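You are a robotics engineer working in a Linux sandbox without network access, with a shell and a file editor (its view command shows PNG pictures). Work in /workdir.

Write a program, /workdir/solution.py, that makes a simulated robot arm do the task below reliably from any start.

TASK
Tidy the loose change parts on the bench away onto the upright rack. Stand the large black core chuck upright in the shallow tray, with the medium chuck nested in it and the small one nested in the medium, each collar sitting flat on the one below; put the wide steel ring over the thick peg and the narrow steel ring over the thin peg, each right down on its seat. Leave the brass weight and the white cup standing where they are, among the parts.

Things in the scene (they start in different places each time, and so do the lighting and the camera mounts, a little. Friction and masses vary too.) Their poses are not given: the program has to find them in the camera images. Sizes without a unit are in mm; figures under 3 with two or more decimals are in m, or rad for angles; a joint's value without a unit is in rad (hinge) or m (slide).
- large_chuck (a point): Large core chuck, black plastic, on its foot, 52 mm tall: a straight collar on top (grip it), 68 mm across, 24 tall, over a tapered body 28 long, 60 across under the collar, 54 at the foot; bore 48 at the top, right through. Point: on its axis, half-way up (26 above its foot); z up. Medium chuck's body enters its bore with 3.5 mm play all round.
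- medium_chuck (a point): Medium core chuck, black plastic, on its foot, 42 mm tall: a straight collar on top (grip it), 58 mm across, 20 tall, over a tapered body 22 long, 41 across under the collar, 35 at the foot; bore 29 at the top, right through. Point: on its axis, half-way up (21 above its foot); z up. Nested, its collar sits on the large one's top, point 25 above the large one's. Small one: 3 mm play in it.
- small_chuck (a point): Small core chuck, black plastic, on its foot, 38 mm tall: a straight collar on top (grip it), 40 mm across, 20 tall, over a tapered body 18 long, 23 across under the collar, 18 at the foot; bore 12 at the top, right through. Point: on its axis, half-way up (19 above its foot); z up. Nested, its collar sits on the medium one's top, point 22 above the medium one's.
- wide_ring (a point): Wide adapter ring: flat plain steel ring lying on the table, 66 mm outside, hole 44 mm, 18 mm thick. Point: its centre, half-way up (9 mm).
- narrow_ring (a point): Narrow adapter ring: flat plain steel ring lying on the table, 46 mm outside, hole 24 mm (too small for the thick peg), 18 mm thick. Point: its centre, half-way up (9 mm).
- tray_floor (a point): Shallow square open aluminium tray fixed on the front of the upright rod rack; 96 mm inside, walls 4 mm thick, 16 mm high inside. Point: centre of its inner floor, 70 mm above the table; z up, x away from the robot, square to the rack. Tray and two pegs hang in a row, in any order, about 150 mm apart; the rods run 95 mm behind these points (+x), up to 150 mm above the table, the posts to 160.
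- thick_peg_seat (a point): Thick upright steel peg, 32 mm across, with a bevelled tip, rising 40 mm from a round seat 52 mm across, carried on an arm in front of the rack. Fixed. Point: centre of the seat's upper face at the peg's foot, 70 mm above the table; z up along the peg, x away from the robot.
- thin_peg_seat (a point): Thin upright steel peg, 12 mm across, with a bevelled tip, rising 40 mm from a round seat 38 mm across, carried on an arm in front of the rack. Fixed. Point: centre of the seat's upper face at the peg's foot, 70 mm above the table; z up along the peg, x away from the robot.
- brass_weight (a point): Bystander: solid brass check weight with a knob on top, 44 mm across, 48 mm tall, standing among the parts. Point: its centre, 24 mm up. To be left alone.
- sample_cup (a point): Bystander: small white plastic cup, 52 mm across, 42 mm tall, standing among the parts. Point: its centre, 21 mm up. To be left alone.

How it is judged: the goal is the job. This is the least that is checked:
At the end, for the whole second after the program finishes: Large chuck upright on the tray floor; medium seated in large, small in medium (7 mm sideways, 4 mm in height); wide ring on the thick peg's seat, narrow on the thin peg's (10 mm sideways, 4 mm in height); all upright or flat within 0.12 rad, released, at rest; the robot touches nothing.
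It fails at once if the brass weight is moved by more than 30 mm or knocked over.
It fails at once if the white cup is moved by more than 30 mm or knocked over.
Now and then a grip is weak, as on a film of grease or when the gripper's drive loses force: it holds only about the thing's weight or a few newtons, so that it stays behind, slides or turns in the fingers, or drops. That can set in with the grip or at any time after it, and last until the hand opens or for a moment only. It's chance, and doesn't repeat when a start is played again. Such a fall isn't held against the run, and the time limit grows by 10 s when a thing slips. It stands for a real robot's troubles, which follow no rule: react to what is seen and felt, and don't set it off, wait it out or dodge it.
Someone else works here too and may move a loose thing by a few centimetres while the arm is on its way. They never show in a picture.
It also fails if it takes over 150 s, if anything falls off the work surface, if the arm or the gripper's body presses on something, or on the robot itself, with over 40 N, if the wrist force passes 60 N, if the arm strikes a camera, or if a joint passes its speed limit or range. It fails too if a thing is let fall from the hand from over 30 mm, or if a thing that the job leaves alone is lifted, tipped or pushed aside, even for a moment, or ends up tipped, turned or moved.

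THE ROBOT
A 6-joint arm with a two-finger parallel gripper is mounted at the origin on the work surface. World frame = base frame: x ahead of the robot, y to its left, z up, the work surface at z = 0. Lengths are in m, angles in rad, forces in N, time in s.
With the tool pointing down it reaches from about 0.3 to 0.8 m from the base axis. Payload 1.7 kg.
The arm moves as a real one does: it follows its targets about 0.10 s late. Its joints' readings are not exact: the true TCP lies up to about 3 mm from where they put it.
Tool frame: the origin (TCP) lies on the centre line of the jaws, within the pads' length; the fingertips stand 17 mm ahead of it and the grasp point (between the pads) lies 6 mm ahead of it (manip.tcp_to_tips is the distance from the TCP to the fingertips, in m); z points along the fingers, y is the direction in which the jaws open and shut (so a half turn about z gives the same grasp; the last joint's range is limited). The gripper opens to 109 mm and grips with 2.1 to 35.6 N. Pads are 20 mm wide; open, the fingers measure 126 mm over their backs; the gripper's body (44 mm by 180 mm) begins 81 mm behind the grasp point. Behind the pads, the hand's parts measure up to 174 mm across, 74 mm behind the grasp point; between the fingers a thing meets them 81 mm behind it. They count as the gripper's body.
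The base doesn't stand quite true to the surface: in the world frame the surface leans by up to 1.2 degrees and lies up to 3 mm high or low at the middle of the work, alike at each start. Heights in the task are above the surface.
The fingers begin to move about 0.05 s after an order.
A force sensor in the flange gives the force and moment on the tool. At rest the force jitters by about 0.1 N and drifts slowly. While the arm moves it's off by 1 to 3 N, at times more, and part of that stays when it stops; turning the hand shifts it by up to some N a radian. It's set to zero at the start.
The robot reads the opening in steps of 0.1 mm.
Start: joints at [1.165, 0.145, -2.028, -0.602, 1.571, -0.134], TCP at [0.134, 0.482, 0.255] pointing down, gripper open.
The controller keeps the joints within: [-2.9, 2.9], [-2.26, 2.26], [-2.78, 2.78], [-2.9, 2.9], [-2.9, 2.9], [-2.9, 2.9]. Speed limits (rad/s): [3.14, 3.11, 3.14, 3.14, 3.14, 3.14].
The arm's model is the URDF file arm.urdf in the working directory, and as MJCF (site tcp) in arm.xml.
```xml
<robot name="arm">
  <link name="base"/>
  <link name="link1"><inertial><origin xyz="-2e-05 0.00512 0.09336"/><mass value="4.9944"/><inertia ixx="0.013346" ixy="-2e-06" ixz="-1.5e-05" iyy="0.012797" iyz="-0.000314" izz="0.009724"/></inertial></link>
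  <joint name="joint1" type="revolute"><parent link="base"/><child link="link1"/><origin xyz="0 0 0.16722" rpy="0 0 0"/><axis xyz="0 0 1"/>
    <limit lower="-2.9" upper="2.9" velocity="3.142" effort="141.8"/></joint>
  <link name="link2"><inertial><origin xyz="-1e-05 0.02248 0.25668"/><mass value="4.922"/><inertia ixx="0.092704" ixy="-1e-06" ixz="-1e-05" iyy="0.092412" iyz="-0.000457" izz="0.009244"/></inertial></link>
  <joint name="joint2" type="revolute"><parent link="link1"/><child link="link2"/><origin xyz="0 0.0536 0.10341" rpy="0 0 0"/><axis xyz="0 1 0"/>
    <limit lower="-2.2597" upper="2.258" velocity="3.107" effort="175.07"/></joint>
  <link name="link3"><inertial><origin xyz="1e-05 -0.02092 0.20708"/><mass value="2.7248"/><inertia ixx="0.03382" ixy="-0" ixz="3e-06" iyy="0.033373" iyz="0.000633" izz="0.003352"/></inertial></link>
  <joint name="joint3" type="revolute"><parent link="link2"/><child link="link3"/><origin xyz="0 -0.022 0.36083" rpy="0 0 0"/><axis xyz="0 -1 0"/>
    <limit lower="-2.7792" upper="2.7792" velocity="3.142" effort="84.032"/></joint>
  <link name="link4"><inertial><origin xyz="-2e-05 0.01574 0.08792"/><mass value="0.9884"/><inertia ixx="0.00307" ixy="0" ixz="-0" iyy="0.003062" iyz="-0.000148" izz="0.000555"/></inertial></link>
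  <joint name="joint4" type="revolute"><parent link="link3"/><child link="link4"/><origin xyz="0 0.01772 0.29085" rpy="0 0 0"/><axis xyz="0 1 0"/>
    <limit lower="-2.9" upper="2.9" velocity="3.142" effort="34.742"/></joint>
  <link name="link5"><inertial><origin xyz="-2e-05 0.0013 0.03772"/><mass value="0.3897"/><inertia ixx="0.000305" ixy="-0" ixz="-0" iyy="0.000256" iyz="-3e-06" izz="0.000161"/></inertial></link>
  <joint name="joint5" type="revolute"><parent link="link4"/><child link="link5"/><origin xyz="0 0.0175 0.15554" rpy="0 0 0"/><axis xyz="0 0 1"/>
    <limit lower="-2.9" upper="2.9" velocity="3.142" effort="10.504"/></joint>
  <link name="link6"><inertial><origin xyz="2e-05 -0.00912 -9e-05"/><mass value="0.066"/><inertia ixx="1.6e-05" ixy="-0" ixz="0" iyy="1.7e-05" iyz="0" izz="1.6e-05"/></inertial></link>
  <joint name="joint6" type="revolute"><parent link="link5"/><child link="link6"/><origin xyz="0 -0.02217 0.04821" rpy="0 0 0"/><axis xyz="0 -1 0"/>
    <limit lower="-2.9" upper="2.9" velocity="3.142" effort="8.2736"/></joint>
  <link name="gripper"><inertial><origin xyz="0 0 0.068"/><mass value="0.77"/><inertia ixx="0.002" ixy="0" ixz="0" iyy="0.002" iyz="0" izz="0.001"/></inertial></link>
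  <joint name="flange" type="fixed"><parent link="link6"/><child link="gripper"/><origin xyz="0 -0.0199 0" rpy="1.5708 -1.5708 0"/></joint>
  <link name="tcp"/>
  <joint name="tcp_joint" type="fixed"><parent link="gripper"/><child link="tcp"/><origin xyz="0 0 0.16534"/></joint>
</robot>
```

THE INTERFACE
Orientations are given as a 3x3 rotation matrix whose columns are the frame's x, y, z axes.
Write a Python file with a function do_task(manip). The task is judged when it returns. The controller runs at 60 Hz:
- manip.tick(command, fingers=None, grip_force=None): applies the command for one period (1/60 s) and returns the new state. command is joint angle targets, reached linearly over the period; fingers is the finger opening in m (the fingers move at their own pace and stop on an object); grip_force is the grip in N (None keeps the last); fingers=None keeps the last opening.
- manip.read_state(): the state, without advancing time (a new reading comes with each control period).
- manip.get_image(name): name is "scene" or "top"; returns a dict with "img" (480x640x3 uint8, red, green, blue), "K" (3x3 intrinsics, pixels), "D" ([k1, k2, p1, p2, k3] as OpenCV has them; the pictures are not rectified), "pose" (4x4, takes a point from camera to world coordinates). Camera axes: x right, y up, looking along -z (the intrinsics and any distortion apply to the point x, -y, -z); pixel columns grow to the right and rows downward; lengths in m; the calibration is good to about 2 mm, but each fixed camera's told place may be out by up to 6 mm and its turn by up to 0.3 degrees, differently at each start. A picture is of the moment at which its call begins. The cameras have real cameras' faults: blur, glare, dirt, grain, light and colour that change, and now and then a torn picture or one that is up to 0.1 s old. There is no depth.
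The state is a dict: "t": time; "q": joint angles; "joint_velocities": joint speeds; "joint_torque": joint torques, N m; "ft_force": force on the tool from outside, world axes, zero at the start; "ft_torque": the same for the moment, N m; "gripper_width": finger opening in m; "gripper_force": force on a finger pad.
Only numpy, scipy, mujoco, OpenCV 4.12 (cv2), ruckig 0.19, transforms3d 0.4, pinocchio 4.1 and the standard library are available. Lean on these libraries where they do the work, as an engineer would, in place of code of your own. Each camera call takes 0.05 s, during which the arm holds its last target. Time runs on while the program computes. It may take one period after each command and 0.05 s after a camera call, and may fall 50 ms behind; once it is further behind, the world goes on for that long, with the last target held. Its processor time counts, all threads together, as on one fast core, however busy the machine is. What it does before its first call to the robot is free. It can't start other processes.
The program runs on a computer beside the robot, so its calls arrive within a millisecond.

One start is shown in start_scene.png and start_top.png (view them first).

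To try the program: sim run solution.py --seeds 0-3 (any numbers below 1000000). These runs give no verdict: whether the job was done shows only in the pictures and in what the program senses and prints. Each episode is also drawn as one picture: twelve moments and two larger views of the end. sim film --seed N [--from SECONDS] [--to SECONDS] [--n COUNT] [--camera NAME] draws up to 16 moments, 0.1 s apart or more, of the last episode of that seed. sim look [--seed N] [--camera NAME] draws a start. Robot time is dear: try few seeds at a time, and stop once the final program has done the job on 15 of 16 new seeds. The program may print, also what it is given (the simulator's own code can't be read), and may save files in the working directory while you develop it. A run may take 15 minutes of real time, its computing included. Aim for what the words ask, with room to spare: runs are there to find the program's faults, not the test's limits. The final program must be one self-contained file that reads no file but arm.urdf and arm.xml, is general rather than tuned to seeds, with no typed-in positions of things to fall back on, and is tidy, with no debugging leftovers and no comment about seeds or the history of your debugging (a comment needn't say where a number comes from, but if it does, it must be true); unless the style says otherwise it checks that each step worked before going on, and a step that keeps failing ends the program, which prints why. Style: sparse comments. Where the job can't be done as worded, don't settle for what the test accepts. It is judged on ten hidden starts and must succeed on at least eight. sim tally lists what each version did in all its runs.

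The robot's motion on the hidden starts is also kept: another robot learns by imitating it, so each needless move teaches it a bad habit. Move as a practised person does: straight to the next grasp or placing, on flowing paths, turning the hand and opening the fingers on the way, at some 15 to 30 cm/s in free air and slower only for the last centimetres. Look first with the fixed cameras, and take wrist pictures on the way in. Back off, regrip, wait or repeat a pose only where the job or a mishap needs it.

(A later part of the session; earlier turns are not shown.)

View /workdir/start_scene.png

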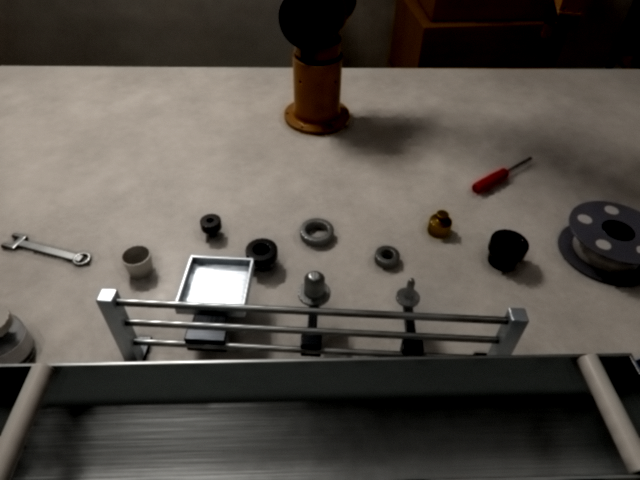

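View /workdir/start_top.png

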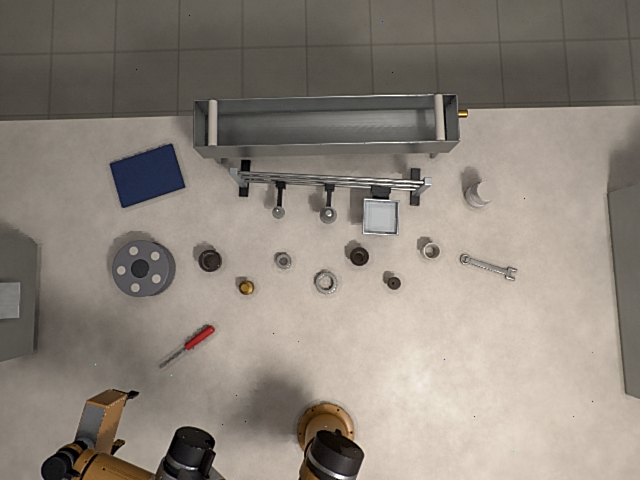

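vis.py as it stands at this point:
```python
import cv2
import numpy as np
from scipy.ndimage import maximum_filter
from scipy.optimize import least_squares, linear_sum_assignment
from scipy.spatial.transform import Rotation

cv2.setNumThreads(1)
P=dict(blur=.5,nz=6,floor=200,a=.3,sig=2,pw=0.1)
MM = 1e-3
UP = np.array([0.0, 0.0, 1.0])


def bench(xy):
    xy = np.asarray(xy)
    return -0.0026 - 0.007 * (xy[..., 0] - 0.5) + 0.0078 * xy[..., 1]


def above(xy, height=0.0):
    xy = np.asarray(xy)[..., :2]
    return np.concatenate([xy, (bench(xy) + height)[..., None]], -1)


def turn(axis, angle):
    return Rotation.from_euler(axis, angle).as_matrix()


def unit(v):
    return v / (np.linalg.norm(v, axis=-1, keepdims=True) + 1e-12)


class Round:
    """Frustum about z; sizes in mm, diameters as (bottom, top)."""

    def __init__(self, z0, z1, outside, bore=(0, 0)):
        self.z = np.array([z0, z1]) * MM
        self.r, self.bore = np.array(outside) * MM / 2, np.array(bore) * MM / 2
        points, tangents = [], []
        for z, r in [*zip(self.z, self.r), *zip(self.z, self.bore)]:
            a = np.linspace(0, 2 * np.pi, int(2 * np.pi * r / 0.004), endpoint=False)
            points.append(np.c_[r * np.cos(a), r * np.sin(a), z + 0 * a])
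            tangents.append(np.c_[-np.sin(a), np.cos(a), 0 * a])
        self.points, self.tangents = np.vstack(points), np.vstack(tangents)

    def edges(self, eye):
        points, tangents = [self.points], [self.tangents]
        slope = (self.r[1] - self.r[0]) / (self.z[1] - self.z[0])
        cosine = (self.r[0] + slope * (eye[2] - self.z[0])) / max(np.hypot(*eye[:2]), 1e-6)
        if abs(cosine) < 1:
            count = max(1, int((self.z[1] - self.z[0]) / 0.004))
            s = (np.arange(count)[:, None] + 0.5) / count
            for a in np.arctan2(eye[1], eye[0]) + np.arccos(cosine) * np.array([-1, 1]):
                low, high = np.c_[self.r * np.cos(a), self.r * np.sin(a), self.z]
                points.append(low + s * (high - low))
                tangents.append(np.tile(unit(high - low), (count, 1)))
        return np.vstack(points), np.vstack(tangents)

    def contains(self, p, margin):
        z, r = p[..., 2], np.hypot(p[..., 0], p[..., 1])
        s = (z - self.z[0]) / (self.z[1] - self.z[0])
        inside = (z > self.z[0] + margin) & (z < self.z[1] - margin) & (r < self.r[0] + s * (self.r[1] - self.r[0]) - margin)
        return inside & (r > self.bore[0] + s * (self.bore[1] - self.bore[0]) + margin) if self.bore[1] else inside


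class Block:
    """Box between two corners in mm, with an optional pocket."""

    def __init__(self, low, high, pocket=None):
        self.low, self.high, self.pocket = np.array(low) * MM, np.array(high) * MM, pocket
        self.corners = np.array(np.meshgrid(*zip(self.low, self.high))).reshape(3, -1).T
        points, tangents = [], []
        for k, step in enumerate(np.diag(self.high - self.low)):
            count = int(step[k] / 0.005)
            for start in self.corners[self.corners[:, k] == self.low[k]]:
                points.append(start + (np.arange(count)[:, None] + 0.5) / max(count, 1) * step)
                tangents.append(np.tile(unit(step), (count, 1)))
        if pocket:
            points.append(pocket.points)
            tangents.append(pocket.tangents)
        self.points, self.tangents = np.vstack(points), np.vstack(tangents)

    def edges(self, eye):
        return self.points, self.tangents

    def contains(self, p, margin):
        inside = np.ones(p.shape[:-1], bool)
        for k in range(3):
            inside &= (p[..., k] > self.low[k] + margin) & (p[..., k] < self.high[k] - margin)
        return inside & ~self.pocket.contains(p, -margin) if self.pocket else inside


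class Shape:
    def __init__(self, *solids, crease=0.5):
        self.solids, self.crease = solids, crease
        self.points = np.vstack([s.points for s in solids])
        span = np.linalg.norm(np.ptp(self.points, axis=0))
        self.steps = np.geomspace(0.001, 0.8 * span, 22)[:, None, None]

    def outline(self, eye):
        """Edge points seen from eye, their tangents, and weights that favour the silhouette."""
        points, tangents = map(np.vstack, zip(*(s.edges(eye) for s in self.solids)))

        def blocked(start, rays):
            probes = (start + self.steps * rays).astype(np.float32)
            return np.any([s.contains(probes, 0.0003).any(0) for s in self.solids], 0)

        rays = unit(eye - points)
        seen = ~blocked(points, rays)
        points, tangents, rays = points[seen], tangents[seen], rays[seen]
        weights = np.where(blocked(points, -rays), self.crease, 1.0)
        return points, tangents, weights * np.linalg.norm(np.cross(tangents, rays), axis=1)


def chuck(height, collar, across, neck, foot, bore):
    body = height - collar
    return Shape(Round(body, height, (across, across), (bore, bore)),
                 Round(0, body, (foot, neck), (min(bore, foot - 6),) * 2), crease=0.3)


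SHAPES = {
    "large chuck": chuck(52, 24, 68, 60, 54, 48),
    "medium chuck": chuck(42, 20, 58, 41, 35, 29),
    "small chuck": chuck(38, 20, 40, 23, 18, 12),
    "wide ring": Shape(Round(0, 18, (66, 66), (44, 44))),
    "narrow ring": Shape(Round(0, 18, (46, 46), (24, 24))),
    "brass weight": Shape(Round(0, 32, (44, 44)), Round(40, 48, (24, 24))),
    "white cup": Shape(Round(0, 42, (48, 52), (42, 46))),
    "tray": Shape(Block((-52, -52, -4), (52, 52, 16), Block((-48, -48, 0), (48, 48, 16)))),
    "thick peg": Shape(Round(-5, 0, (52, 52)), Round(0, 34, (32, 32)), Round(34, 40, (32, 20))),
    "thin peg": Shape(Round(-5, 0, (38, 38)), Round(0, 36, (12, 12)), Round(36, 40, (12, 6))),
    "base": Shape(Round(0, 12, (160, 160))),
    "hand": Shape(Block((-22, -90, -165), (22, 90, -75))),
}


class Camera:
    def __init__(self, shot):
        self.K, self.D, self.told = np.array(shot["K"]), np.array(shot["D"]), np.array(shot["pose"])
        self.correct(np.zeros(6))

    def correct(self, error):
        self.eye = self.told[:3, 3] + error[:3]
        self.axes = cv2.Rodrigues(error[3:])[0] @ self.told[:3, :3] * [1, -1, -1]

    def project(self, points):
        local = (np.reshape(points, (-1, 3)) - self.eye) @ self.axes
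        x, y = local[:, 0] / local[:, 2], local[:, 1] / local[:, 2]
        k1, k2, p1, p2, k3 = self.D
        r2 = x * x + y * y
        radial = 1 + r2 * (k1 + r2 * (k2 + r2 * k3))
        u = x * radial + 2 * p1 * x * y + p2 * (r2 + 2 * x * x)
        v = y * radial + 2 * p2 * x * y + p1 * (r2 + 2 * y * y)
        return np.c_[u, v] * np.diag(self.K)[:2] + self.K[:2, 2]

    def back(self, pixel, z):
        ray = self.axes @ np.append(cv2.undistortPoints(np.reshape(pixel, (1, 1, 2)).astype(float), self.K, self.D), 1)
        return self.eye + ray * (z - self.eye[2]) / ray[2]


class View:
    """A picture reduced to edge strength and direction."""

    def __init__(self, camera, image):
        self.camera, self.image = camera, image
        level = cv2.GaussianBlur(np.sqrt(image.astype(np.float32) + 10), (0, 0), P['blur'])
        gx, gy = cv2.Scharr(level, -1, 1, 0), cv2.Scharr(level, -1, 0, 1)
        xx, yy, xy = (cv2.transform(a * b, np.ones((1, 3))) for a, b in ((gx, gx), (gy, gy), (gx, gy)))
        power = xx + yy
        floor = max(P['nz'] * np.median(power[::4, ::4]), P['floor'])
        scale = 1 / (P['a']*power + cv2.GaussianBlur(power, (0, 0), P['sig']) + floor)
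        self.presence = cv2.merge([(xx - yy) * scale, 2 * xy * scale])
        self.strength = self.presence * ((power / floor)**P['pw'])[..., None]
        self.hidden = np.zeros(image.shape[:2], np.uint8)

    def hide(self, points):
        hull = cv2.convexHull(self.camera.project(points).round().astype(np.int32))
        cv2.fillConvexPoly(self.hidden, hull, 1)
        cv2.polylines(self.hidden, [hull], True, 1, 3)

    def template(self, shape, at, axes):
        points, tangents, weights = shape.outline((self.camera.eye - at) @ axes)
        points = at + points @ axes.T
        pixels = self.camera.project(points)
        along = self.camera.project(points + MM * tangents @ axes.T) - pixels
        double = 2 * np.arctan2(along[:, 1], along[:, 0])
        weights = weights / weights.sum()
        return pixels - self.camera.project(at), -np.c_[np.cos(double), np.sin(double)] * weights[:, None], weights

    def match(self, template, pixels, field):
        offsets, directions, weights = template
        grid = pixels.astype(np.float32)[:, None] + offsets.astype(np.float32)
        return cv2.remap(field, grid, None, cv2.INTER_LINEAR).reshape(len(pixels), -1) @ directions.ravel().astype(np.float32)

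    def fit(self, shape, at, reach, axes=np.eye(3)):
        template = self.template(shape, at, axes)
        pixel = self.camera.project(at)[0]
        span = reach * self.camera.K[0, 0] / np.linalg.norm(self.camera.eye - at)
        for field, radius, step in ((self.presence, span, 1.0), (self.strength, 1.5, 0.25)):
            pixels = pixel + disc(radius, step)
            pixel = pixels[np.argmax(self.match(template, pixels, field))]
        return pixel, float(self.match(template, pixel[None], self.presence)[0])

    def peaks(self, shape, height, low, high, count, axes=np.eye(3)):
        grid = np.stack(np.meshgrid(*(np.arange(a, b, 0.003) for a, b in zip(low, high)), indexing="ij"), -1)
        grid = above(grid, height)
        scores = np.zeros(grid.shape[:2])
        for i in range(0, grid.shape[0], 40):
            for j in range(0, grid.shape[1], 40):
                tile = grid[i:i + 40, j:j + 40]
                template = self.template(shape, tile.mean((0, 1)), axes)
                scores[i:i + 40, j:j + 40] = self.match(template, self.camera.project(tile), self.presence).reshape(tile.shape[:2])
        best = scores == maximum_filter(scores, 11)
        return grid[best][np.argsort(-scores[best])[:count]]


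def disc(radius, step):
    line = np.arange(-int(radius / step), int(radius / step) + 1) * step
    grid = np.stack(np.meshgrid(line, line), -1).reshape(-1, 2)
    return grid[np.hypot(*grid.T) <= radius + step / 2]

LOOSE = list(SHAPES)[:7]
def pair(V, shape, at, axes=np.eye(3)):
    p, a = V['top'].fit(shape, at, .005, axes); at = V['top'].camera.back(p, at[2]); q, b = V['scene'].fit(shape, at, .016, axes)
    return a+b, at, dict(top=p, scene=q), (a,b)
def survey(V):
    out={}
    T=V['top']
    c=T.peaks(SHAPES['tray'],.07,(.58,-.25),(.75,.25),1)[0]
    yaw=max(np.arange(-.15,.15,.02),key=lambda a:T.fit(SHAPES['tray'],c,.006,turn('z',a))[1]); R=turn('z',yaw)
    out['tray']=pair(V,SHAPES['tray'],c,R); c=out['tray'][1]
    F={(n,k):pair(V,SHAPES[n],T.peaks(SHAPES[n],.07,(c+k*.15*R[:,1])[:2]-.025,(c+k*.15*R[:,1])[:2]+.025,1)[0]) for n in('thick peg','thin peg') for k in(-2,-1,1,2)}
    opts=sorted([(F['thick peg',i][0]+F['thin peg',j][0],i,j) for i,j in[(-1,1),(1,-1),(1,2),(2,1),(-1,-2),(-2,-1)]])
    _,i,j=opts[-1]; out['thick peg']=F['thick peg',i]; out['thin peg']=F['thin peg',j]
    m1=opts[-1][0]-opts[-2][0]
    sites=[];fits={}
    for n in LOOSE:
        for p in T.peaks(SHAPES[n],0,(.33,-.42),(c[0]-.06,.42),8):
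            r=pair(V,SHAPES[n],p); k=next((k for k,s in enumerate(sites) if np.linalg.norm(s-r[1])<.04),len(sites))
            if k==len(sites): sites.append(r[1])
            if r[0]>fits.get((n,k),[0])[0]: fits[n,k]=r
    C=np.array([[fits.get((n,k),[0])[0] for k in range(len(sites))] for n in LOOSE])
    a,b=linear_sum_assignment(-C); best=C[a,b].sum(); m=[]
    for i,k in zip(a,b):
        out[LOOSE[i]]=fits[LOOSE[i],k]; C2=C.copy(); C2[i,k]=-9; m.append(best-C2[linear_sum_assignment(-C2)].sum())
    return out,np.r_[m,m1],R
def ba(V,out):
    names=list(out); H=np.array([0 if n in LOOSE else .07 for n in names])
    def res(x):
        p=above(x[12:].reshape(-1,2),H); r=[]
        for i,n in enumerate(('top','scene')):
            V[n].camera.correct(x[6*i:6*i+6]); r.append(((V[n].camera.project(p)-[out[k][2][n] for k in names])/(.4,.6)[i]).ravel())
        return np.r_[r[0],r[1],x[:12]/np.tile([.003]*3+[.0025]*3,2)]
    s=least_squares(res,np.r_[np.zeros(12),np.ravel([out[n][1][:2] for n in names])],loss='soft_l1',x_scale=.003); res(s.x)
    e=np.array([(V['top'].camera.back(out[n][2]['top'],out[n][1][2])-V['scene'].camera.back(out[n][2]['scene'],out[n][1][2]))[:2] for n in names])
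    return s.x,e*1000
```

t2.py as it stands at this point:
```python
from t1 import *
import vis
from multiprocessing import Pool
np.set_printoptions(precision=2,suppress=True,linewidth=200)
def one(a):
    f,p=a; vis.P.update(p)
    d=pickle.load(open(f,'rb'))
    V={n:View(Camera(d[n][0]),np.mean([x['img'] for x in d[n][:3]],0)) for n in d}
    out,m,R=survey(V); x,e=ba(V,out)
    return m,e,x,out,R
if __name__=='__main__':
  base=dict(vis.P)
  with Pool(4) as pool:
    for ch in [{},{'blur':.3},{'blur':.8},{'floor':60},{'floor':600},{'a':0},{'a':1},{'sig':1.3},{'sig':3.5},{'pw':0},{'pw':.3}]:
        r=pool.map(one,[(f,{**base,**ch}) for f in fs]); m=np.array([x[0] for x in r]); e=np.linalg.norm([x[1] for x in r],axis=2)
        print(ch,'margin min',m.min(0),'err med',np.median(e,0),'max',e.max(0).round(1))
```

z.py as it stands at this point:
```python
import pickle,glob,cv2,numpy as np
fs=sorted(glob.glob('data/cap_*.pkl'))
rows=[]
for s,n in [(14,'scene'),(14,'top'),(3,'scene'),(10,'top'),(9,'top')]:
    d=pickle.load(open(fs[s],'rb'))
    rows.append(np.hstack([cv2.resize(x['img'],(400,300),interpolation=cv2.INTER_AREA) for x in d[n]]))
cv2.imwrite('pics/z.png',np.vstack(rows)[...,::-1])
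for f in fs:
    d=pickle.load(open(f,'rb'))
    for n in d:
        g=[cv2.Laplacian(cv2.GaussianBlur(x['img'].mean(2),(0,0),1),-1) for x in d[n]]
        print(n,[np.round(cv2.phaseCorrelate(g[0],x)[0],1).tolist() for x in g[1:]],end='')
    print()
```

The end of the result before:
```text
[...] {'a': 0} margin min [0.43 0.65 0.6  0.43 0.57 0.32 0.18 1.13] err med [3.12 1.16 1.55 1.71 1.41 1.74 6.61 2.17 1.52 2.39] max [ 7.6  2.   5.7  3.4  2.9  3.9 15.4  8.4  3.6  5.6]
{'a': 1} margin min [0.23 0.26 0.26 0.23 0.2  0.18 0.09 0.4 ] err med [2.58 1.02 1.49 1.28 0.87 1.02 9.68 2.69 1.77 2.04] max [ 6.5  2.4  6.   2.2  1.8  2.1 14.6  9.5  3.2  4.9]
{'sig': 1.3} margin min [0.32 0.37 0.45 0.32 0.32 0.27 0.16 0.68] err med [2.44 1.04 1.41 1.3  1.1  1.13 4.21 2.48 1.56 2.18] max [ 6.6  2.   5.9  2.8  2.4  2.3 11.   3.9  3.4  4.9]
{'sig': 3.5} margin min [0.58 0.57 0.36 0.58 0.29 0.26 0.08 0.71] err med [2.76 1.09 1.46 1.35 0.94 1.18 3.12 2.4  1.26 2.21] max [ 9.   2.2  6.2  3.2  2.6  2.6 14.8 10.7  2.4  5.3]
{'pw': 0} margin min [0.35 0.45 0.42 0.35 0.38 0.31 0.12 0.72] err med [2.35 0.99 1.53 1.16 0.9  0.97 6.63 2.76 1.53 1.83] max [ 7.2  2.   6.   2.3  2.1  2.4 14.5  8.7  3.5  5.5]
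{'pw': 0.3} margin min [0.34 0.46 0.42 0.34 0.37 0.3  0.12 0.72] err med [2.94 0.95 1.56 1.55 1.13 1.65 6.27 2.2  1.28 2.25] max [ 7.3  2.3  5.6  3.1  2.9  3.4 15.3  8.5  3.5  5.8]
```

```bash
cd /workdir; cat > t3.py <<'E'
from t2 import *
if __name__=='__main__':
  with Pool(4) as pool: r=pool.map(one,[(f,dict(sig=3,pw=0)) for f in fs])
  pickle.dump(r,open('data/r.pkl','wb'))
  E=np.array([x[1] for x in r]); print(list(r[0][3])); print(np.median(E,0).T); print(E.std(0).T); print(np.array([x[2][:12]*1000 for x in r]))
  rows=[]
  for k,f in enumerate(fs):
    d=pickle.load(open(f,'rb')); out,R=r[k][3:]
    V={n:View(Camera(d[n][0]),np.mean([x['img'] for x in d[n][:3]],0)) for n in d}
    big={n:cv2.resize(V[n].image.astype(np.uint8),None,fx=6,fy=6,interpolation=cv2.INTER_CUBIC) for n in V}
    row=[[],[]]
    for name,o in out.items():
        for i,n in enumerate(('top','scene')):
            p=o[2][n]; draw(big[n],V[n],SHAPES[name],o[1],p,R,6); u,v=(p*6).astype(int); v-=45*i; Q=100 if not i else 170
            if name=='tray': Q=int(Q*1.5)
            row[i].append(cv2.resize(big[n][max(v-Q,0):v+Q,u-Q:u+Q],(200,200),interpolation=cv2.INTER_AREA))
    rows+=[np.hstack(x) for x in row]
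  for i in range(0,32,8): cv2.imwrite('pics/f%d.png'%(i//8),np.vstack(rows[i:i+8])[...,::-1])
E
OMP_NUM_THREADS=1 python t3.py
```

View /workdir/pics/f2.png

```text
['tray', 'thick peg', 'thin peg', 'large chuck', 'medium chuck', 'small chuck', 'wide ring', 'narrow ring', 'brass weight', 'white cup']
[[ 2.35 -0.48 -0.31  0.75 -0.56 -0.31 -0.28 -0.69 -0.83  0.78]
 [-0.18 -0.06 -0.12 -0.51 -0.23 -0.28 -0.11  0.51 -0.16  1.21]]
[[2.27 0.81 2.03 0.93 0.83 0.89 3.65 3.34 0.89 1.74]
 [2.1  0.83 0.93 0.82 0.62 0.67 5.49 1.82 0.98 1.85]]
[[-2.2   0.67 -2.56  0.43  2.04  1.67  2.19 -0.66  1.33 -1.24  0.34 -1.24]
 [-0.5   1.05 -1.2   1.08  0.47  0.86  0.5  -1.05  2.02 -0.94  0.79 -0.34]
 [ 1.81 -3.2   0.11 -2.16 -1.79  0.4  -1.8   3.17  1.43 -0.61  2.6  -1.69]
 [-2.59 -0.3  -0.11 -0.85  2.05  0.98  2.55  0.32 -3.34  0.2  -1.97 -1.21]
 [ 0.71  0.15  0.58  0.6  -1.06 -0.   -0.71 -0.15 -1.35 -1.96  1.29  0.1 ]
 [ 0.93 -0.46  1.31 -0.71 -0.89  1.33 -0.93  0.46 -1.88  0.19  0.21 -1.61]
 [-0.12  0.77  0.67  1.08  0.25 -1.59  0.12 -0.77 -0.87  0.01 -0.89  2.31]
 [ 0.   -0.21  1.04 -0.35 -0.17  2.58 -0.01  0.22 -2.97 -2.48 -0.66 -2.88]
 [-2.25 -0.22 -0.58 -0.04  2.11  1.21  2.22  0.24 -1.38 -2.15 -0.8  -1.4 ]
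 [ 0.95  1.14 -0.6   0.   -1.12  1.55 -0.94 -1.14  1.53  0.29  2.64 -0.8 ]
 [ 0.94 -0.98  0.51 -0.48 -0.64 -0.37 -0.94  0.97  0.48  0.18  0.55 -0.08]
 [ 0.94  1.25  0.82  0.89 -1.3   0.69 -0.95 -1.24 -1.74 -1.06  0.95 -0.11]
 [ 0.95 -0.33 -0.26 -1.47 -0.95  0.88 -0.94  0.32  1.1   1.41  1.86 -1.04]
 [-2.05 -0.   -2.18 -0.49  1.63  0.68  2.04  0.01  1.03  1.3   0.09 -0.72]
 [-0.23 -1.09 -0.97 -0.2   0.03 -0.15  0.24  1.09  1.12 -0.96  0.84 -0.35]
 [-0.46 -1.2  -1.59 -0.15  0.36 -0.84  0.46  1.19  3.05 -0.73  1.28  0.25]]
```

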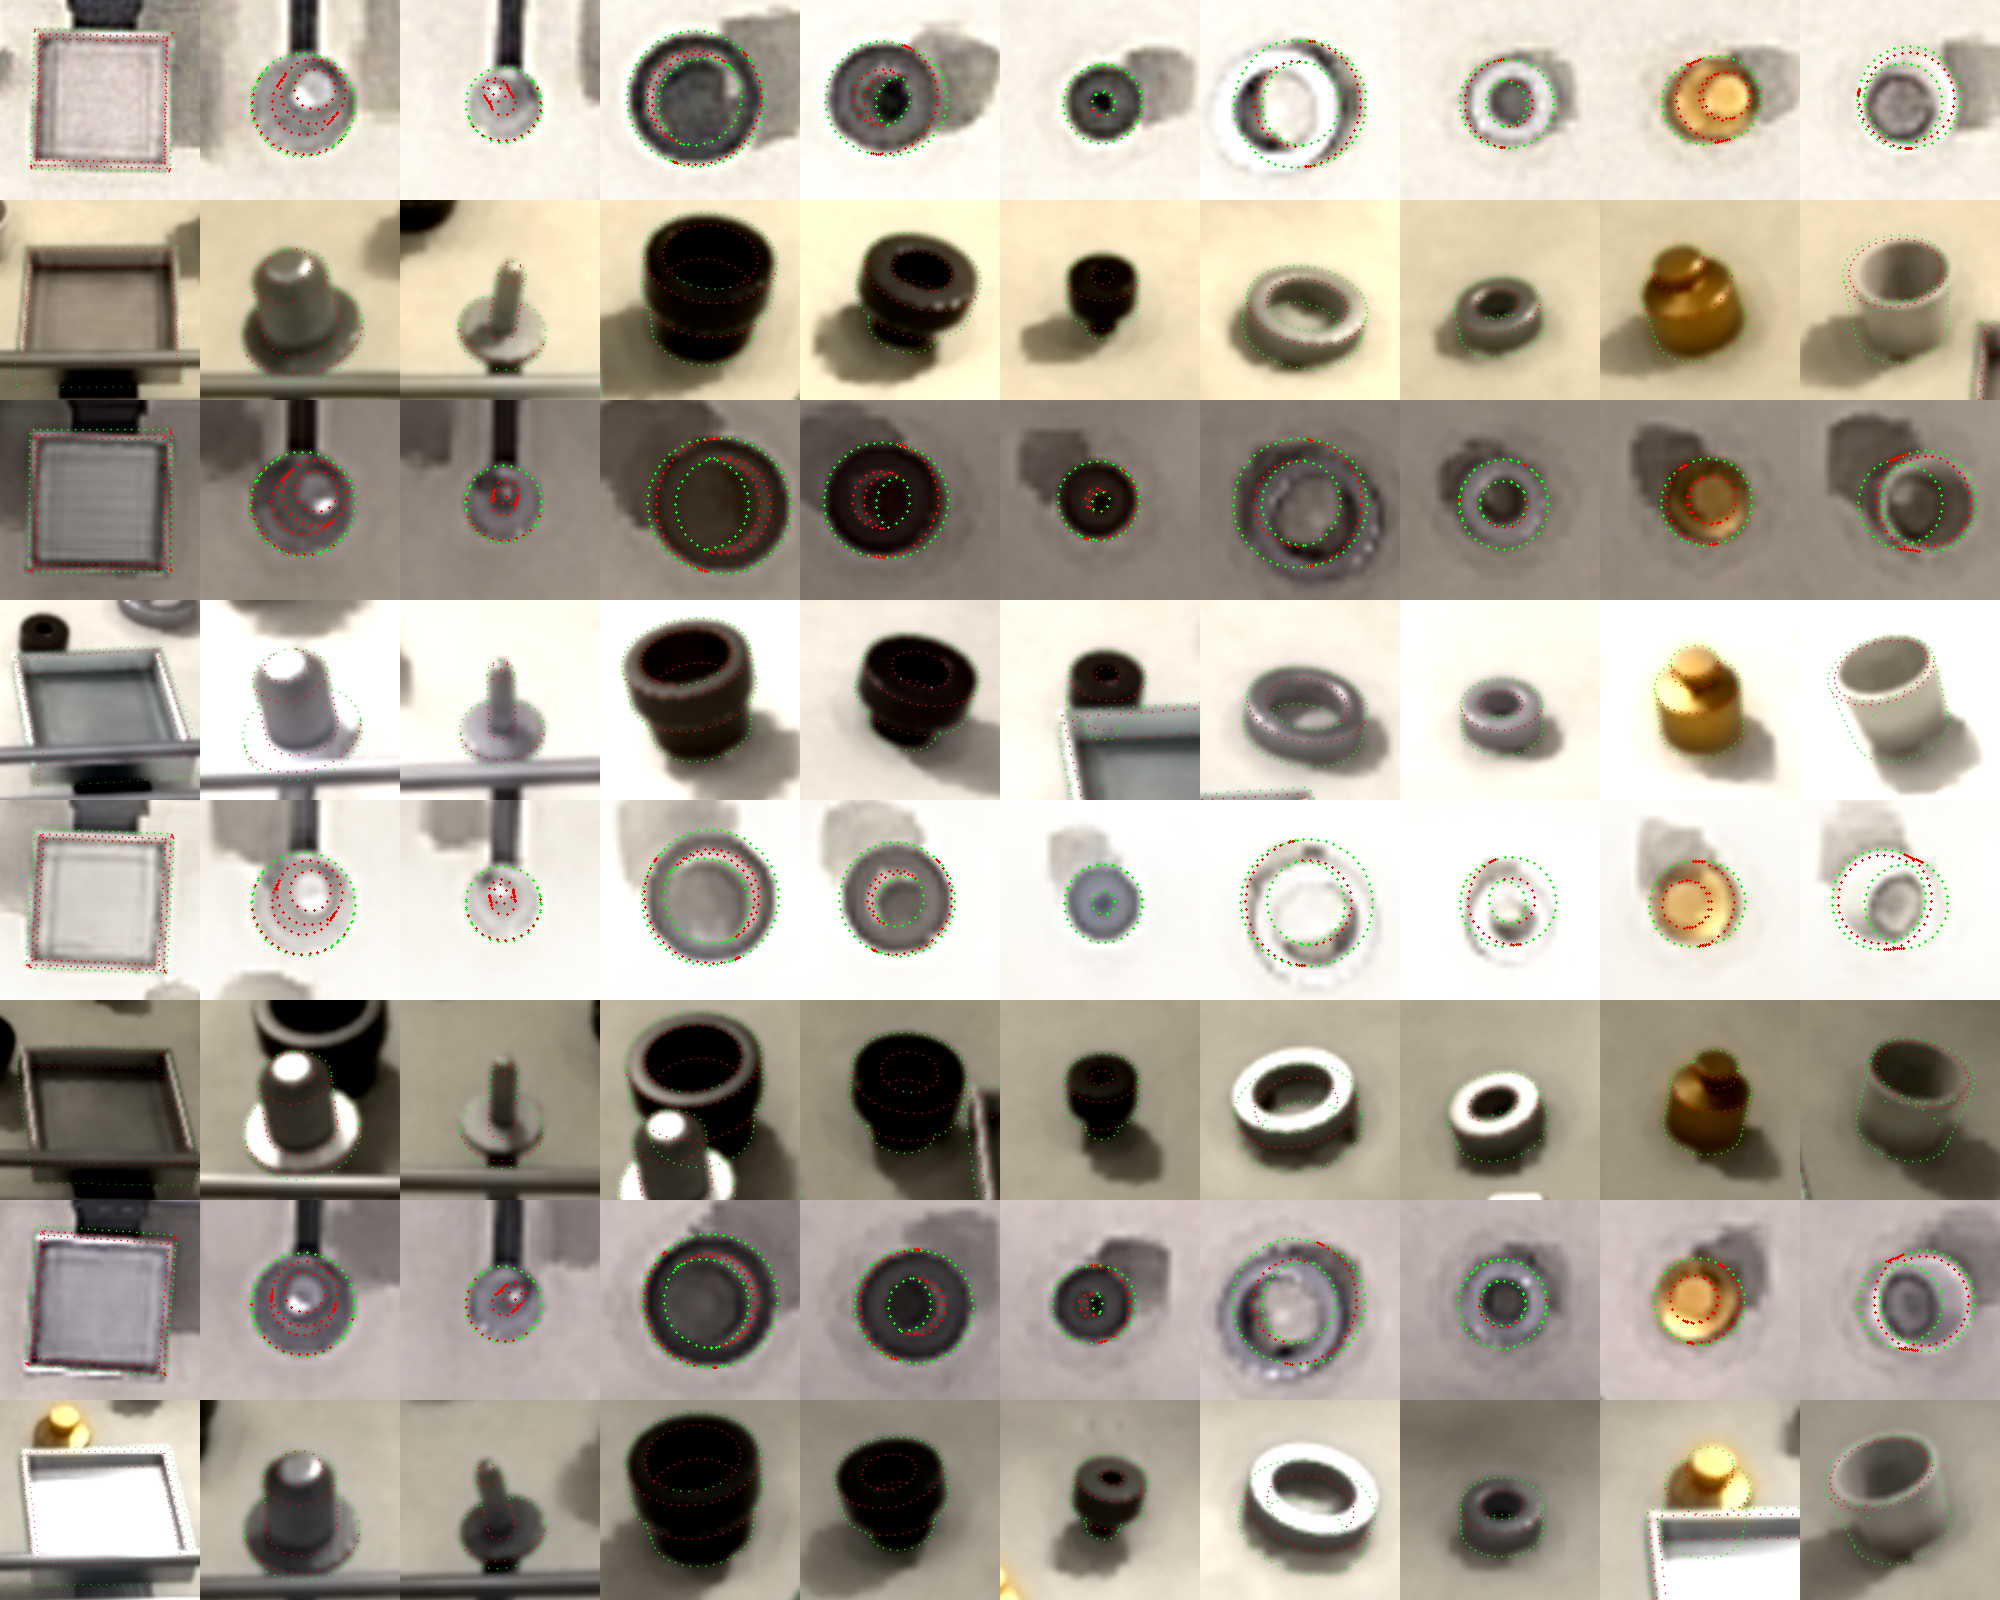

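```bash
cd /workdir; cat > t4.py <<'E'
from t2 import *
from scipy.optimize import minimize
vis.P.update(sig=2,pw=0,a=.5)
r=pickle.load(open('data/r.pkl','rb'))
VV=[]
for k,f in enumerate(fs):
    d=pickle.load(open(f,'rb')); V={n:View(Camera(d[n][0]),np.mean([x['img'] for x in d[n][:3]],0)) for n in d}
    V['top'].camera.correct(r[k][2][:6]); V['scene'].camera.correct(r[k][2][6:12]); VV.append(V)
def sc(name,sh,cams=('top','scene')):
    s=[]
    for k,V in enumerate(VV):
        if name=='base': at=np.zeros(3); reach=.012
        else:
            i=list(r[k][3]).index(name); at=above(r[k][2][12:].reshape(-1,2)[i],0 if name in LOOSE else .07); reach=.007
        s.append([V[n].fit(sh,at,reach,r[k][4])[1] for n in cams])
    return np.mean(s,0)
models={
 'wide ring':(lambda a,b,c,d:Shape(Round(a,b,(c,c),(d,d))),[0,18,66,44]),
 'narrow ring':(lambda a,b,c,d:Shape(Round(a,b,(c,c),(d,d))),[0,18,46,24]),
 'white cup':(lambda a,b,c,d:Shape(Round(0,42,(a,b),(c,d))),[44,52,36,46]),
 'brass weight':(lambda a,b,c,d:Shape(Round(0,a,(d,d)),Round(b,48,(c,c))),[32,40,24,44]),
 'thick peg':(lambda a,b,c,d,e:Shape(Round(a,0,(d,d)),Round(0,b,(e,e)),Round(b,40,(e,c))),[-5,34,20,52,32]),
 'thin peg':(lambda a,b,c,d,e:Shape(Round(a,0,(d,d)),Round(0,b,(e,e)),Round(b,40,(e,c))),[-5,34,6,38,12]),
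 'base':(lambda a,b,c,d:Shape(Round(d,a,(b,b)),Round(a,110,(c,c))),[12,166,116,0]),
 'large chuck':(lambda a,b,c,d:chuck(a,24,b,60,c,d),[52,68,54,48]),
}
def job(name):
    f,x=models[name]; x=np.array(x,float); s0=sc(name,f(*x)); best=s0.sum()
    for step in (4,2,2,1,1):
        for i in range(len(x)):
            for sg in(-1,1):
                y=x.copy(); y[i]+=sg*step
                try: s=sc(name,f(*y)).sum()
                except Exception: continue
                if s>best: best,x=s,y; break
    return name,s0,x,sc(name,f(*x))
with Pool(4) as p:
    for o in p.map(job,list(models)): print(o)
E
OMP_NUM_THREADS=1 python t4.py 2>&1 | grep -v Warn
```

```text
('wide ring', array([0.59, 0.6 ]), array([ 4., 20., 66., 42.]), array([0.59, 0.63]))
('narrow ring', array([0.57, 0.64]), array([ 1., 18., 46., 24.]), array([0.57, 0.64]))
('white cup', array([0.51, 0.42]), array([42., 43., 38., 43.]), array([0.67, 0.63]))
('brass weight', array([0.63, 0.54]), array([27., 42., 19., 44.]), array([0.68, 0.61]))
('thick peg', array([0.54, 0.56]), array([-2., 35., 20., 51., 30.]), array([0.56, 0.6 ]))
('thin peg', array([0.54, 0.52]), array([-3., 29.,  2., 37., 10.]), array([0.58, 0.58]))
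('base', array([0.46, 0.57]), array([ 12., 172., 115.,   4.]), array([0.54, 0.58]))
('large chuck', array([0.62, 0.6 ]), array([50., 65., 52., 42.]), array([0.7 , 0.72]))
```

```bash
cd /workdir; python - <<'E'
s=open('vis.py').read()
s=s.replace("level = cv2.GaussianBlur(np.sqrt(image.astype(np.float32) + 10), (0, 0), P['blur'])","level = cv2.GaussianBlur(cv2.pow(image.astype(np.float32) + 10, P['g']), (0, 0), P['blur'])")
s=s.replace("        power = xx + yy\n","""        k = (0.5/P['g'])**2 / cv2.pow(cv2.blur(cv2.transform(level, np.ones((1,3))/3), (9, 9)), 2 - 1/P['g'])
        xx, yy, xy = xx*k, yy*k, xy*k
        power = xx + yy\n""")
s=s.replace("P=dict(blur=.5,nz=6,floor=200,a=.3,sig=2,pw=0.1)","P=dict(blur=.5,nz=6,floor=200,a=.5,sig=2,pw=0,g=2)")
s=s.replace('Round(0, 42, (48, 52), (42, 46))','Round(0, 42, (42, 50), (38, 45))').replace("Round(0, 32, (44, 44)), Round(40, 48, (24, 24))","Round(0, 28, (44, 44)), Round(42, 48, (20, 20))").replace("Round(-5,","Round(-3,").replace("Round(0, 12, (160, 160))","Round(2, 12, (172, 172)), Round(12, 110, (116, 116))")
open('vis.py','w').write(s)
s=open('t2.py').read()
s=s.replace(s[s.index("[{},"):s.index("]:\n        r=pool")+1],"[{'g':.5},{'g':1},{'g':1.5},{},{'a':1.5},{'a':.15},{'sig':1.2},{'sig':3.5},{'floor':50},{'blur':.8}]").replace("e.max(0).round(1))","e.max(0).round(1),'score',np.mean([[o[0] for o in x[3].values()] for x in r]).round(3))")
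open('t2.py','w').write(s)
E
OMP_NUM_THREADS=1 python t2.py
```

```text
{'g': 0.5} margin min [0.31 0.54 0.43 0.31 0.38 0.31 0.23 0.61] err med [2.08 1.01 1.42 0.89 0.69 1.2  8.77 2.73 1.49 1.37] max [ 6.4  2.3  6.3  2.1  2.3  2.2 14.7  9.5  3.6  3.7] score 1.198
{'g': 1} margin min [0.36 0.59 0.44 0.36 0.39 0.3  0.22 0.62] err med [2.03 0.67 1.41 0.88 0.75 1.23 8.88 2.74 1.37 1.4 ] max [ 6.4  2.6  6.3  2.   2.4  1.7 14.6  9.8  3.6  3.7] score 1.21
{'g': 1.5} margin min [0.41 0.64 0.45 0.41 0.4  0.3  0.24 0.62] err med [2.08 0.8  1.45 0.65 0.66 0.8  8.91 2.59 1.34 1.42] max [ 4.7  2.7  5.9  2.   2.3  1.9 14.6  4.3  3.6  3.8] score 1.216
{} margin min [0.59 0.65 0.46 0.56 0.4  0.29 0.25 0.61] err med [2.02 0.88 1.53 0.7  0.66 1.04 2.96 2.54 1.36 1.47] max [ 4.6  3.   6.   2.   1.7  1.9 14.6  4.2  3.6  3.8] score 1.213
{'a': 1.5} margin min [0.3  0.29 0.25 0.25 0.18 0.15 0.15 0.32] err med [2.12 0.99 1.64 0.81 0.87 0.98 6.85 2.66 1.53 1.82] max [ 6.1  3.5  5.7  2.3  2.2  2.  14.   5.2  3.8  4.3] score 0.637
{'a': 0.15} margin min [0.88 1.05 0.67 0.87 0.58 0.45 0.32 0.93] err med [2.1  0.98 1.53 0.71 0.59 0.86 2.93 2.13 1.5  1.46] max [17.1  3.1  6.   2.7  2.2  2.  14.8  4.4  3.6  4.5] score 1.831
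{'sig': 1.2} margin min [0.5  0.54 0.45 0.48 0.32 0.25 0.25 0.58] err med [2.14 0.76 1.49 0.69 0.7  0.85 3.54 2.65 1.46 1.27] max [ 4.6  3.7  6.   1.8  1.9  2.2 10.8  4.1  3.5  4.7] score 1.089
{'sig': 3.5} margin min [0.62 0.68 0.46 0.57 0.38 0.36 0.27 0.6 ] err med [2.35 0.98 1.43 0.56 0.69 0.8  3.22 2.32 1.43 1.47] max [ 4.6  3.2  7.   2.   1.8  2.1 14.6  7.3  3.6  3.7] score 1.341
{'floor': 50} margin min [0.62 0.67 0.48 0.53 0.39 0.3  0.1  0.63] err med [2.09 0.86 1.48 0.78 0.72 1.02 6.79 2.56 1.43 1.52] max [ 4.7  3.6  6.   2.3  2.1  2.3 14.2  4.2  3.8  4.5] score 1.267
{'blur': 0.8} margin min [0.54 0.47 0.34 0.47 0.35 0.23 0.12 0.55] err med [2.87 1.45 1.56 0.87 0.93 1.06 8.47 3.12 1.49 1.55] max [ 7.  10.   7.4  2.7  2.7  2.1 14.   9.8  4.1  3.6] score 1.142
```

```bash
cd /workdir; sed -i 's/dict(sig=3,pw=0)/{}/' t3.py; OMP_NUM_THREADS=1 python t3.py | head -5; cat > t5.py <<'E'
from t2 import *
r=pickle.load(open('data/r.pkl','rb')); name=sys.argv[1]; T=[[],[]]
for k,f in enumerate(fs):
    d=pickle.load(open(f,'rb')); V={n:View(Camera(d[n][0]),np.mean([x['img'] for x in d[n][:3]],0)) for n in d}
    V['top'].camera.correct(r[k][2][:6]); V['scene'].camera.correct(r[k][2][6:12])
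    o=r[k][3][name]; at=V['scene'].camera.back(o[2]['scene'],o[1][2])
    for i,n in enumerate(('top','scene')):
        big=cv2.resize(V[n].image.astype(np.uint8),None,fx=8,fy=8,interpolation=cv2.INTER_CUBIC); p=V[n].camera.project(at)[0]
        draw(big,V[n],SHAPES[name],at,p,np.eye(3),8); u,v=(p*8).astype(int); v-=30*i; Q=125 if not i else 185
        T[i].append(cv2.resize(big[v-Q:v+Q,u-Q:u+Q],(250,250),interpolation=cv2.INTER_AREA))
cv2.imwrite('pics/z.png',np.vstack([np.hstack(T[i][j:j+8]) for j in(0,8) for i in(0,1)])[...,::-1])
E
python t5.py 'wide ring'
```

View /workdir/pics/z.png

```text
['tray', 'thick peg', 'thin peg', 'large chuck', 'medium chuck', 'small chuck', 'wide ring', 'narrow ring', 'brass weight', 'white cup']
[[ 1.61 -0.75 -0.93  0.09 -0.13 -0.23  1.78 -1.16  0.99 -0.09]
 [-0.03  0.06  0.   -0.3  -0.09 -0.07  0.08  0.05 -0.27 -0.04]]
[[1.22 0.95 1.75 0.77 0.68 0.77 5.08 1.87 0.87 1.48]
 [1.11 0.63 0.98 0.6  0.48 0.66 5.25 1.47 0.77 0.88]]
```

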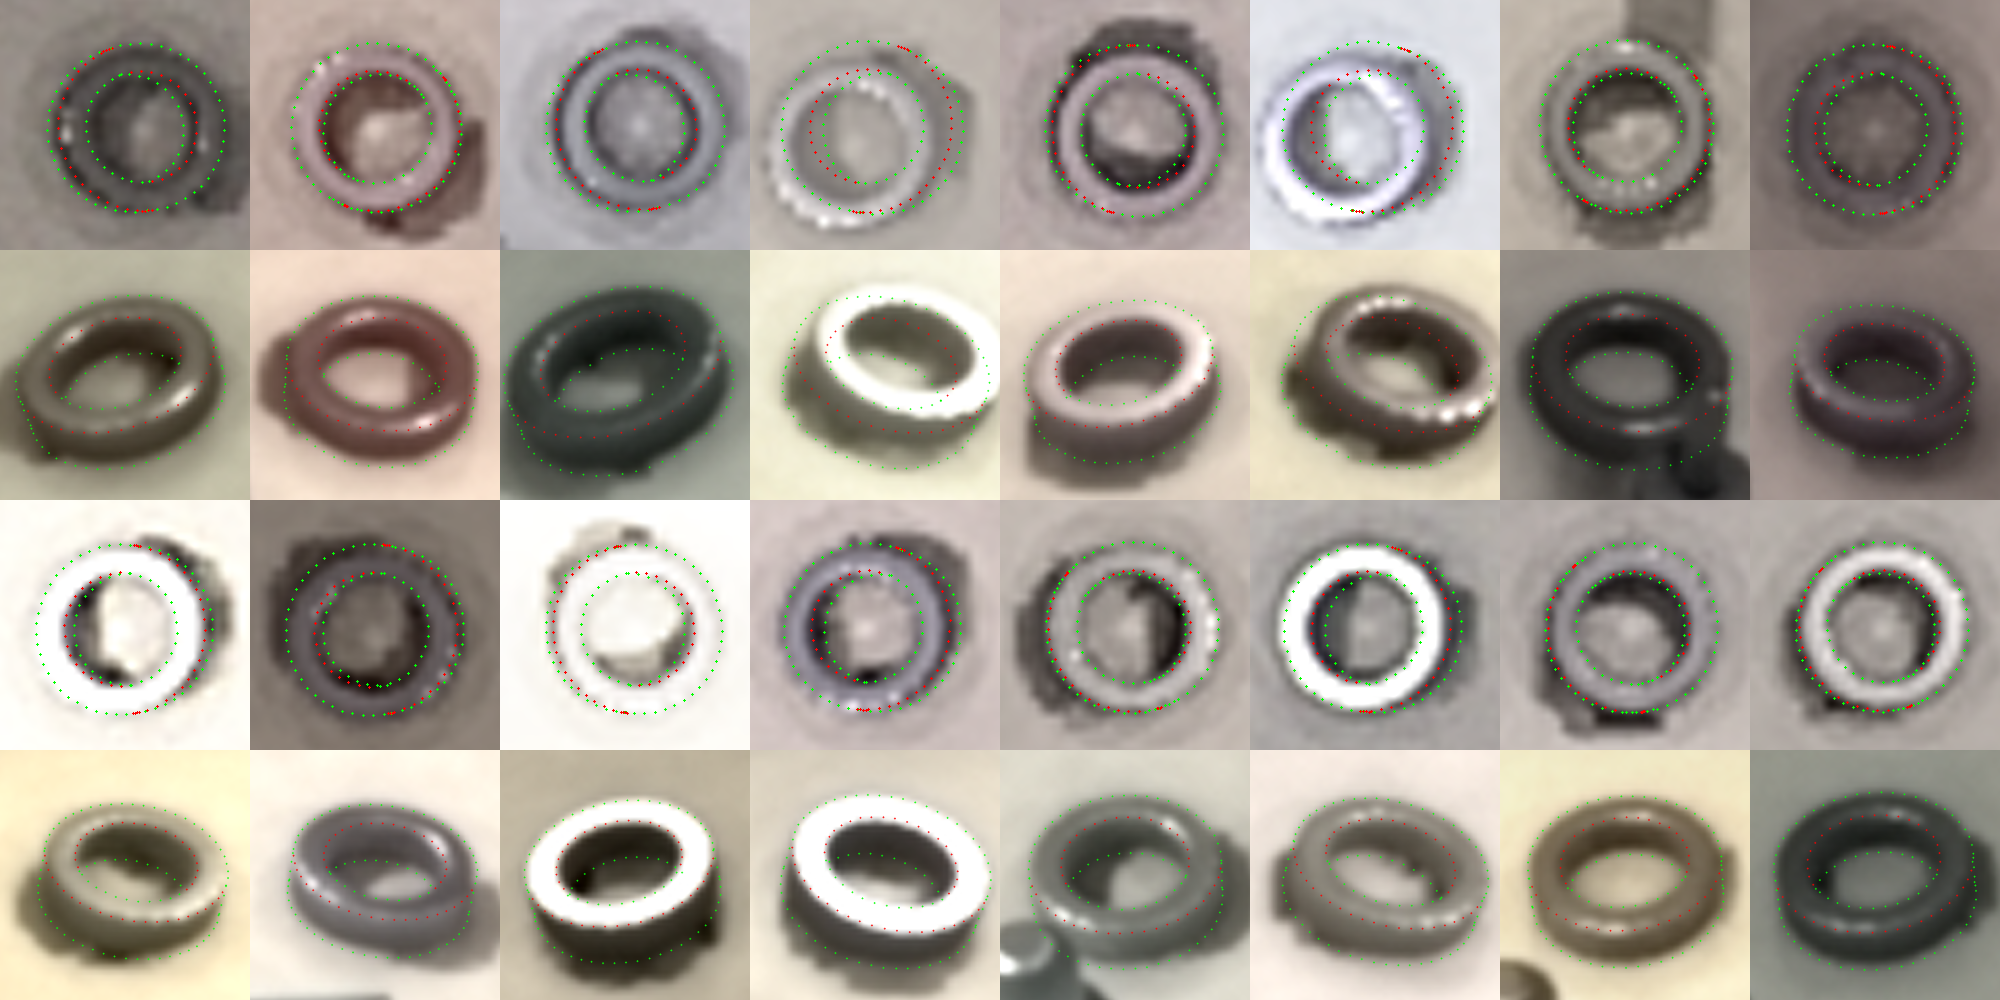

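```bash
cd /workdir; python - <<'E'
s=open('vis.py').read()
a=s.index("class Round"); b=s.index("    def contains(self, p, margin):\n        z, r")
s=s[:a]+'''class Round:
    """Frustum about z; sizes in mm, diameters as (bottom, top).

    An edge is a row of point, tangent and the direction of its brighter side.
    """

    def __init__(self, z0, z1, outside, bore=(0, 0)):
        self.z = np.array([z0, z1]) * MM
        self.r, self.bore = np.array(outside) * MM / 2, np.array(bore) * MM / 2
        rims = []
        for z, r, side in [*zip(self.z, self.r, (1, -1)), *zip(self.z, self.bore, (-1, 1))]:
            a = np.linspace(0, 2 * np.pi, int(2 * np.pi * r / 0.004), endpoint=False)
            out = np.c_[np.cos(a), np.sin(a), 0 * a]
            rims.append(np.stack([r * out + z * UP, np.cross(UP, out), side * out], 1))
        self.fixed = np.vstack(rims)

    def edges(self, eye):
        edges = [self.fixed]
        slope = (self.r[1] - self.r[0]) / (self.z[1] - self.z[0])
        cosine = (self.r[0] + slope * (eye[2] - self.z[0])) / max(np.hypot(*eye[:2]), 1e-6)
        if abs(cosine) < 1:
            count = max(1, int((self.z[1] - self.z[0]) / 0.004))
            for a in np.arctan2(eye[1], eye[0]) + np.arccos(cosine) * np.array([-1, 1]):
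                out = np.array([np.cos(a), np.sin(a), 0])
                edges.append(straight(*(self.r[:, None] * out + self.z[:, None] * UP), count, out))
        return np.vstack(edges)

'''+s[b:]
a=s.index("        points, tangents = [], []\n        for k, step"); b=s.index("    def contains(self, p, margin):\n        inside = np.ones")
s=s[:a]+'''        edges = [straight(start, start + step, max(1, int(step[k] / 0.005)), np.zeros(3))
                 for k, step in enumerate(np.diag(self.high - self.low))
                 for start in self.corners[self.corners[:, k] == self.low[k]]]
        self.fixed = np.vstack(edges + ([pocket.fixed] if pocket else []))

    def edges(self, eye):
        return self.fixed

'''+s[b:]
s=s.replace("class Round",'''def straight(a, b, count, bright):
    points = a + (np.arange(count)[:, None] + 0.5) / count * (b - a)
    return np.stack(np.broadcast_arrays(points, unit(b - a), bright), 1)


class Round''')
s=s.replace("def __init__(self, *solids, crease=0.5):\n        self.solids, self.crease = solids, crease\n        self.points = np.vstack([s.points for s in solids])","def __init__(self, *solids, black=False):\n        self.solids, self.black = solids, black\n        self.points = np.vstack([s.fixed[:, 0] for s in solids])")
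a=s.index("        points, tangents = map("); b=s.index("def chuck(")
s=s[:a]+'''        edges = np.vstack([s.edges(eye) for s in self.solids])

        def blocked(direction):
            probes = (edges[:, 0] + direction * self.steps * unit(eye - edges[:, 0])).astype(np.float32)
            return np.any([s.contains(probes, 0.0003).any(0) for s in self.solids], 0)

        edges = edges[~blocked(1)]
        points, tangents, bright = edges.transpose(1, 0, 2)
        crease = blocked(-1)
        skyline = ~crease & (np.sum(points * bright, 1) < 0) & (points[:, 2] > 0.001)
        bright[skyline] *= -1 if self.black else 0
        if self.black:
            weights = np.where(crease, P['cb'], 1.0)
        else:
            weights = np.where(crease, P['cs'], np.where(skyline, P['sky'], P['low']))
        return points, tangents, bright, weights * np.linalg.norm(np.cross(tangents, unit(eye - points)), axis=1)


'''+s[b:]
s=s.replace(", crease=0.3)",", black=True)").replace("P=dict(","P=dict(cb=.3,cs=1,sky=1,low=.5,pol=.6,")
a=s.index("        self.presence = "); b=s.index("        self.hidden = np.zeros")
s=s[:a]+'''        gx, gy = (cv2.transform(g, np.ones((1, 3))) * np.sqrt(k * power / 3) for g in (gx, gy))
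        self.presence = self.strength = cv2.merge([f * scale for f in (xx - yy, 2 * xy, gx, gy)])
'''+s[b:]
a=s.index("        points, tangents, weights = shape.outline"); b=s.index("    def match(")
s=s[:a]+'''        points, tangents, bright, weights = shape.outline((self.camera.eye - at) @ axes)
        pixels, along, side = (self.camera.project(at + (points + MM * d) @ axes.T) for d in (0, tangents, bright))
        nx, ny = unit((along - pixels) @ [[0, 1], [-1, 0]]).T
        sign = P['pol'] * np.sign(np.sum((side - pixels) * np.c_[nx, ny], 1))
        either = 1 - abs(sign)
        weights = weights / weights.sum()
        pattern = np.c_[either * (nx * nx - ny * ny), either * 2 * nx * ny, sign * nx, sign * ny]
        return pixels - self.camera.project(at), pattern * weights[:, None], weights

'''+s[b:]
open('vis.py','w').write(s)
s=open('t2.py').read()
s=s.replace(s[s.index("[{'g':.5}"):s.index("]:\n        r=pool")+1],"[{},{'pol':.3},{'pol':.9},{'low':.2},{'low':1},{'sky':.5},{'cs':.5},{'g':1},{'a':.2},{'sig':3},{'cb':.6}]")
open('t2.py','w').write(s)
E
OMP_NUM_THREADS=1 python t2.py
```

```text
{} margin min [0.52 0.4  0.46 0.44 0.11 0.27 0.11 0.07] err med [3.91 1.53 1.64 0.99 0.62 0.67 1.63 1.65 0.99 2.18] max [10.1 12.6 14.2  2.7  2.4  1.8  5.4 10.9  2.5 12.4] score 0.985
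{'pol': 0.3} margin min [0.44 0.39 0.54 0.08 0.23 0.08 0.08 0.21] err med [3.92 1.18 1.68 1.07 0.57 0.86 1.73 1.59 1.51 1.83] max [ 9.6  6.8  4.2  2.9  2.5  2.5 10.6 10.3  7.4 25.3] score 1.076
{'pol': 0.9} margin min [0.13 0.18 0.28 0.33 0.19 0.13 0.11 0.07] err med [ 4.17  9.08 14.01  1.34  1.13  0.93  1.38  2.78  1.45  3.18] max [ 9.9 14.7 27.5  5.6  2.4  1.8  5.5 22.3  2.5 26.4] score 0.907
{'low': 0.2} margin min [0.5  0.4  0.45 0.37 0.01 0.24 0.01 0.02] err med [6.38 7.78 2.6  1.47 0.8  0.76 1.57 2.04 1.46 2.73] max [13.2 12.4 27.1  2.6  1.7  2.1  5.4  4.6  2.7 12.7] score 1.007
{'low': 1} margin min [0.56 0.4  0.44 0.43 0.19 0.23 0.07 0.2 ] err med [2.63 0.74 1.14 1.   0.78 0.84 1.33 2.53 1.11 1.94] max [ 7.5 12.4  3.   2.2  2.5  1.5 11.4 10.7  2.4 11.4] score 0.974
{'sky': 0.5} margin min [0.58 0.44 0.42 0.5  0.12 0.2  0.1  0.07] err med [3.98 1.19 1.7  0.89 0.62 0.36 1.29 1.62 0.91 1.78] max [10.2 12.4 14.1  2.8  2.   2.2  5.1  3.5  2.7  9.2] score 0.962
{'cs': 0.5} margin min [0.41 0.38 0.48 0.36 0.17 0.27 0.09 0.21] err med [2.64 1.01 1.41 0.95 0.75 0.7  2.98 2.44 1.42 2.26] max [ 7.4 12.2  5.1  2.5  2.6  2.1 13.5 11.8  2.1 13.4] score 1.009
{'g': 1} margin min [0.45 0.3  0.43 0.43 0.1  0.25 0.1  0.07] err med [4.91 1.32 1.56 1.09 0.79 0.77 1.56 1.76 1.14 2.19] max [ 9.3 12.1 14.4  3.5  2.6  2.1  5.3 10.4  2.3 13. ] score 0.979
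{'a': 0.2} margin min [0.75 0.6  0.69 0.64 0.15 0.44 0.15 0.08] err med [4.73 1.57 1.52 1.1  0.89 1.01 1.31 1.56 0.97 2.04] max [10.3 12.7 14.9  2.4  2.5  1.8  4.6 10.8  2.3 11.9] score 1.384
{'sig': 3} margin min [0.59 0.49 0.52 0.48 0.09 0.32 0.08 0.05] err med [4.62 1.47 1.56 0.92 0.77 0.9  1.38 1.63 0.94 2.17] max [10.  12.5 14.8  2.5  2.6  1.8  4.7 10.9  2.4 12.4] score 1.067
{'cb': 0.6} margin min [0.47 0.31 0.38 0.44 0.11 0.27 0.11 0.07] err med [3.91 1.4  1.62 1.07 0.58 0.99 1.61 1.71 1.05 2.27] max [10.1 12.4 14.1  3.4  2.4  2.1  5.4 10.8  2.5 12.3] score 0.934
```

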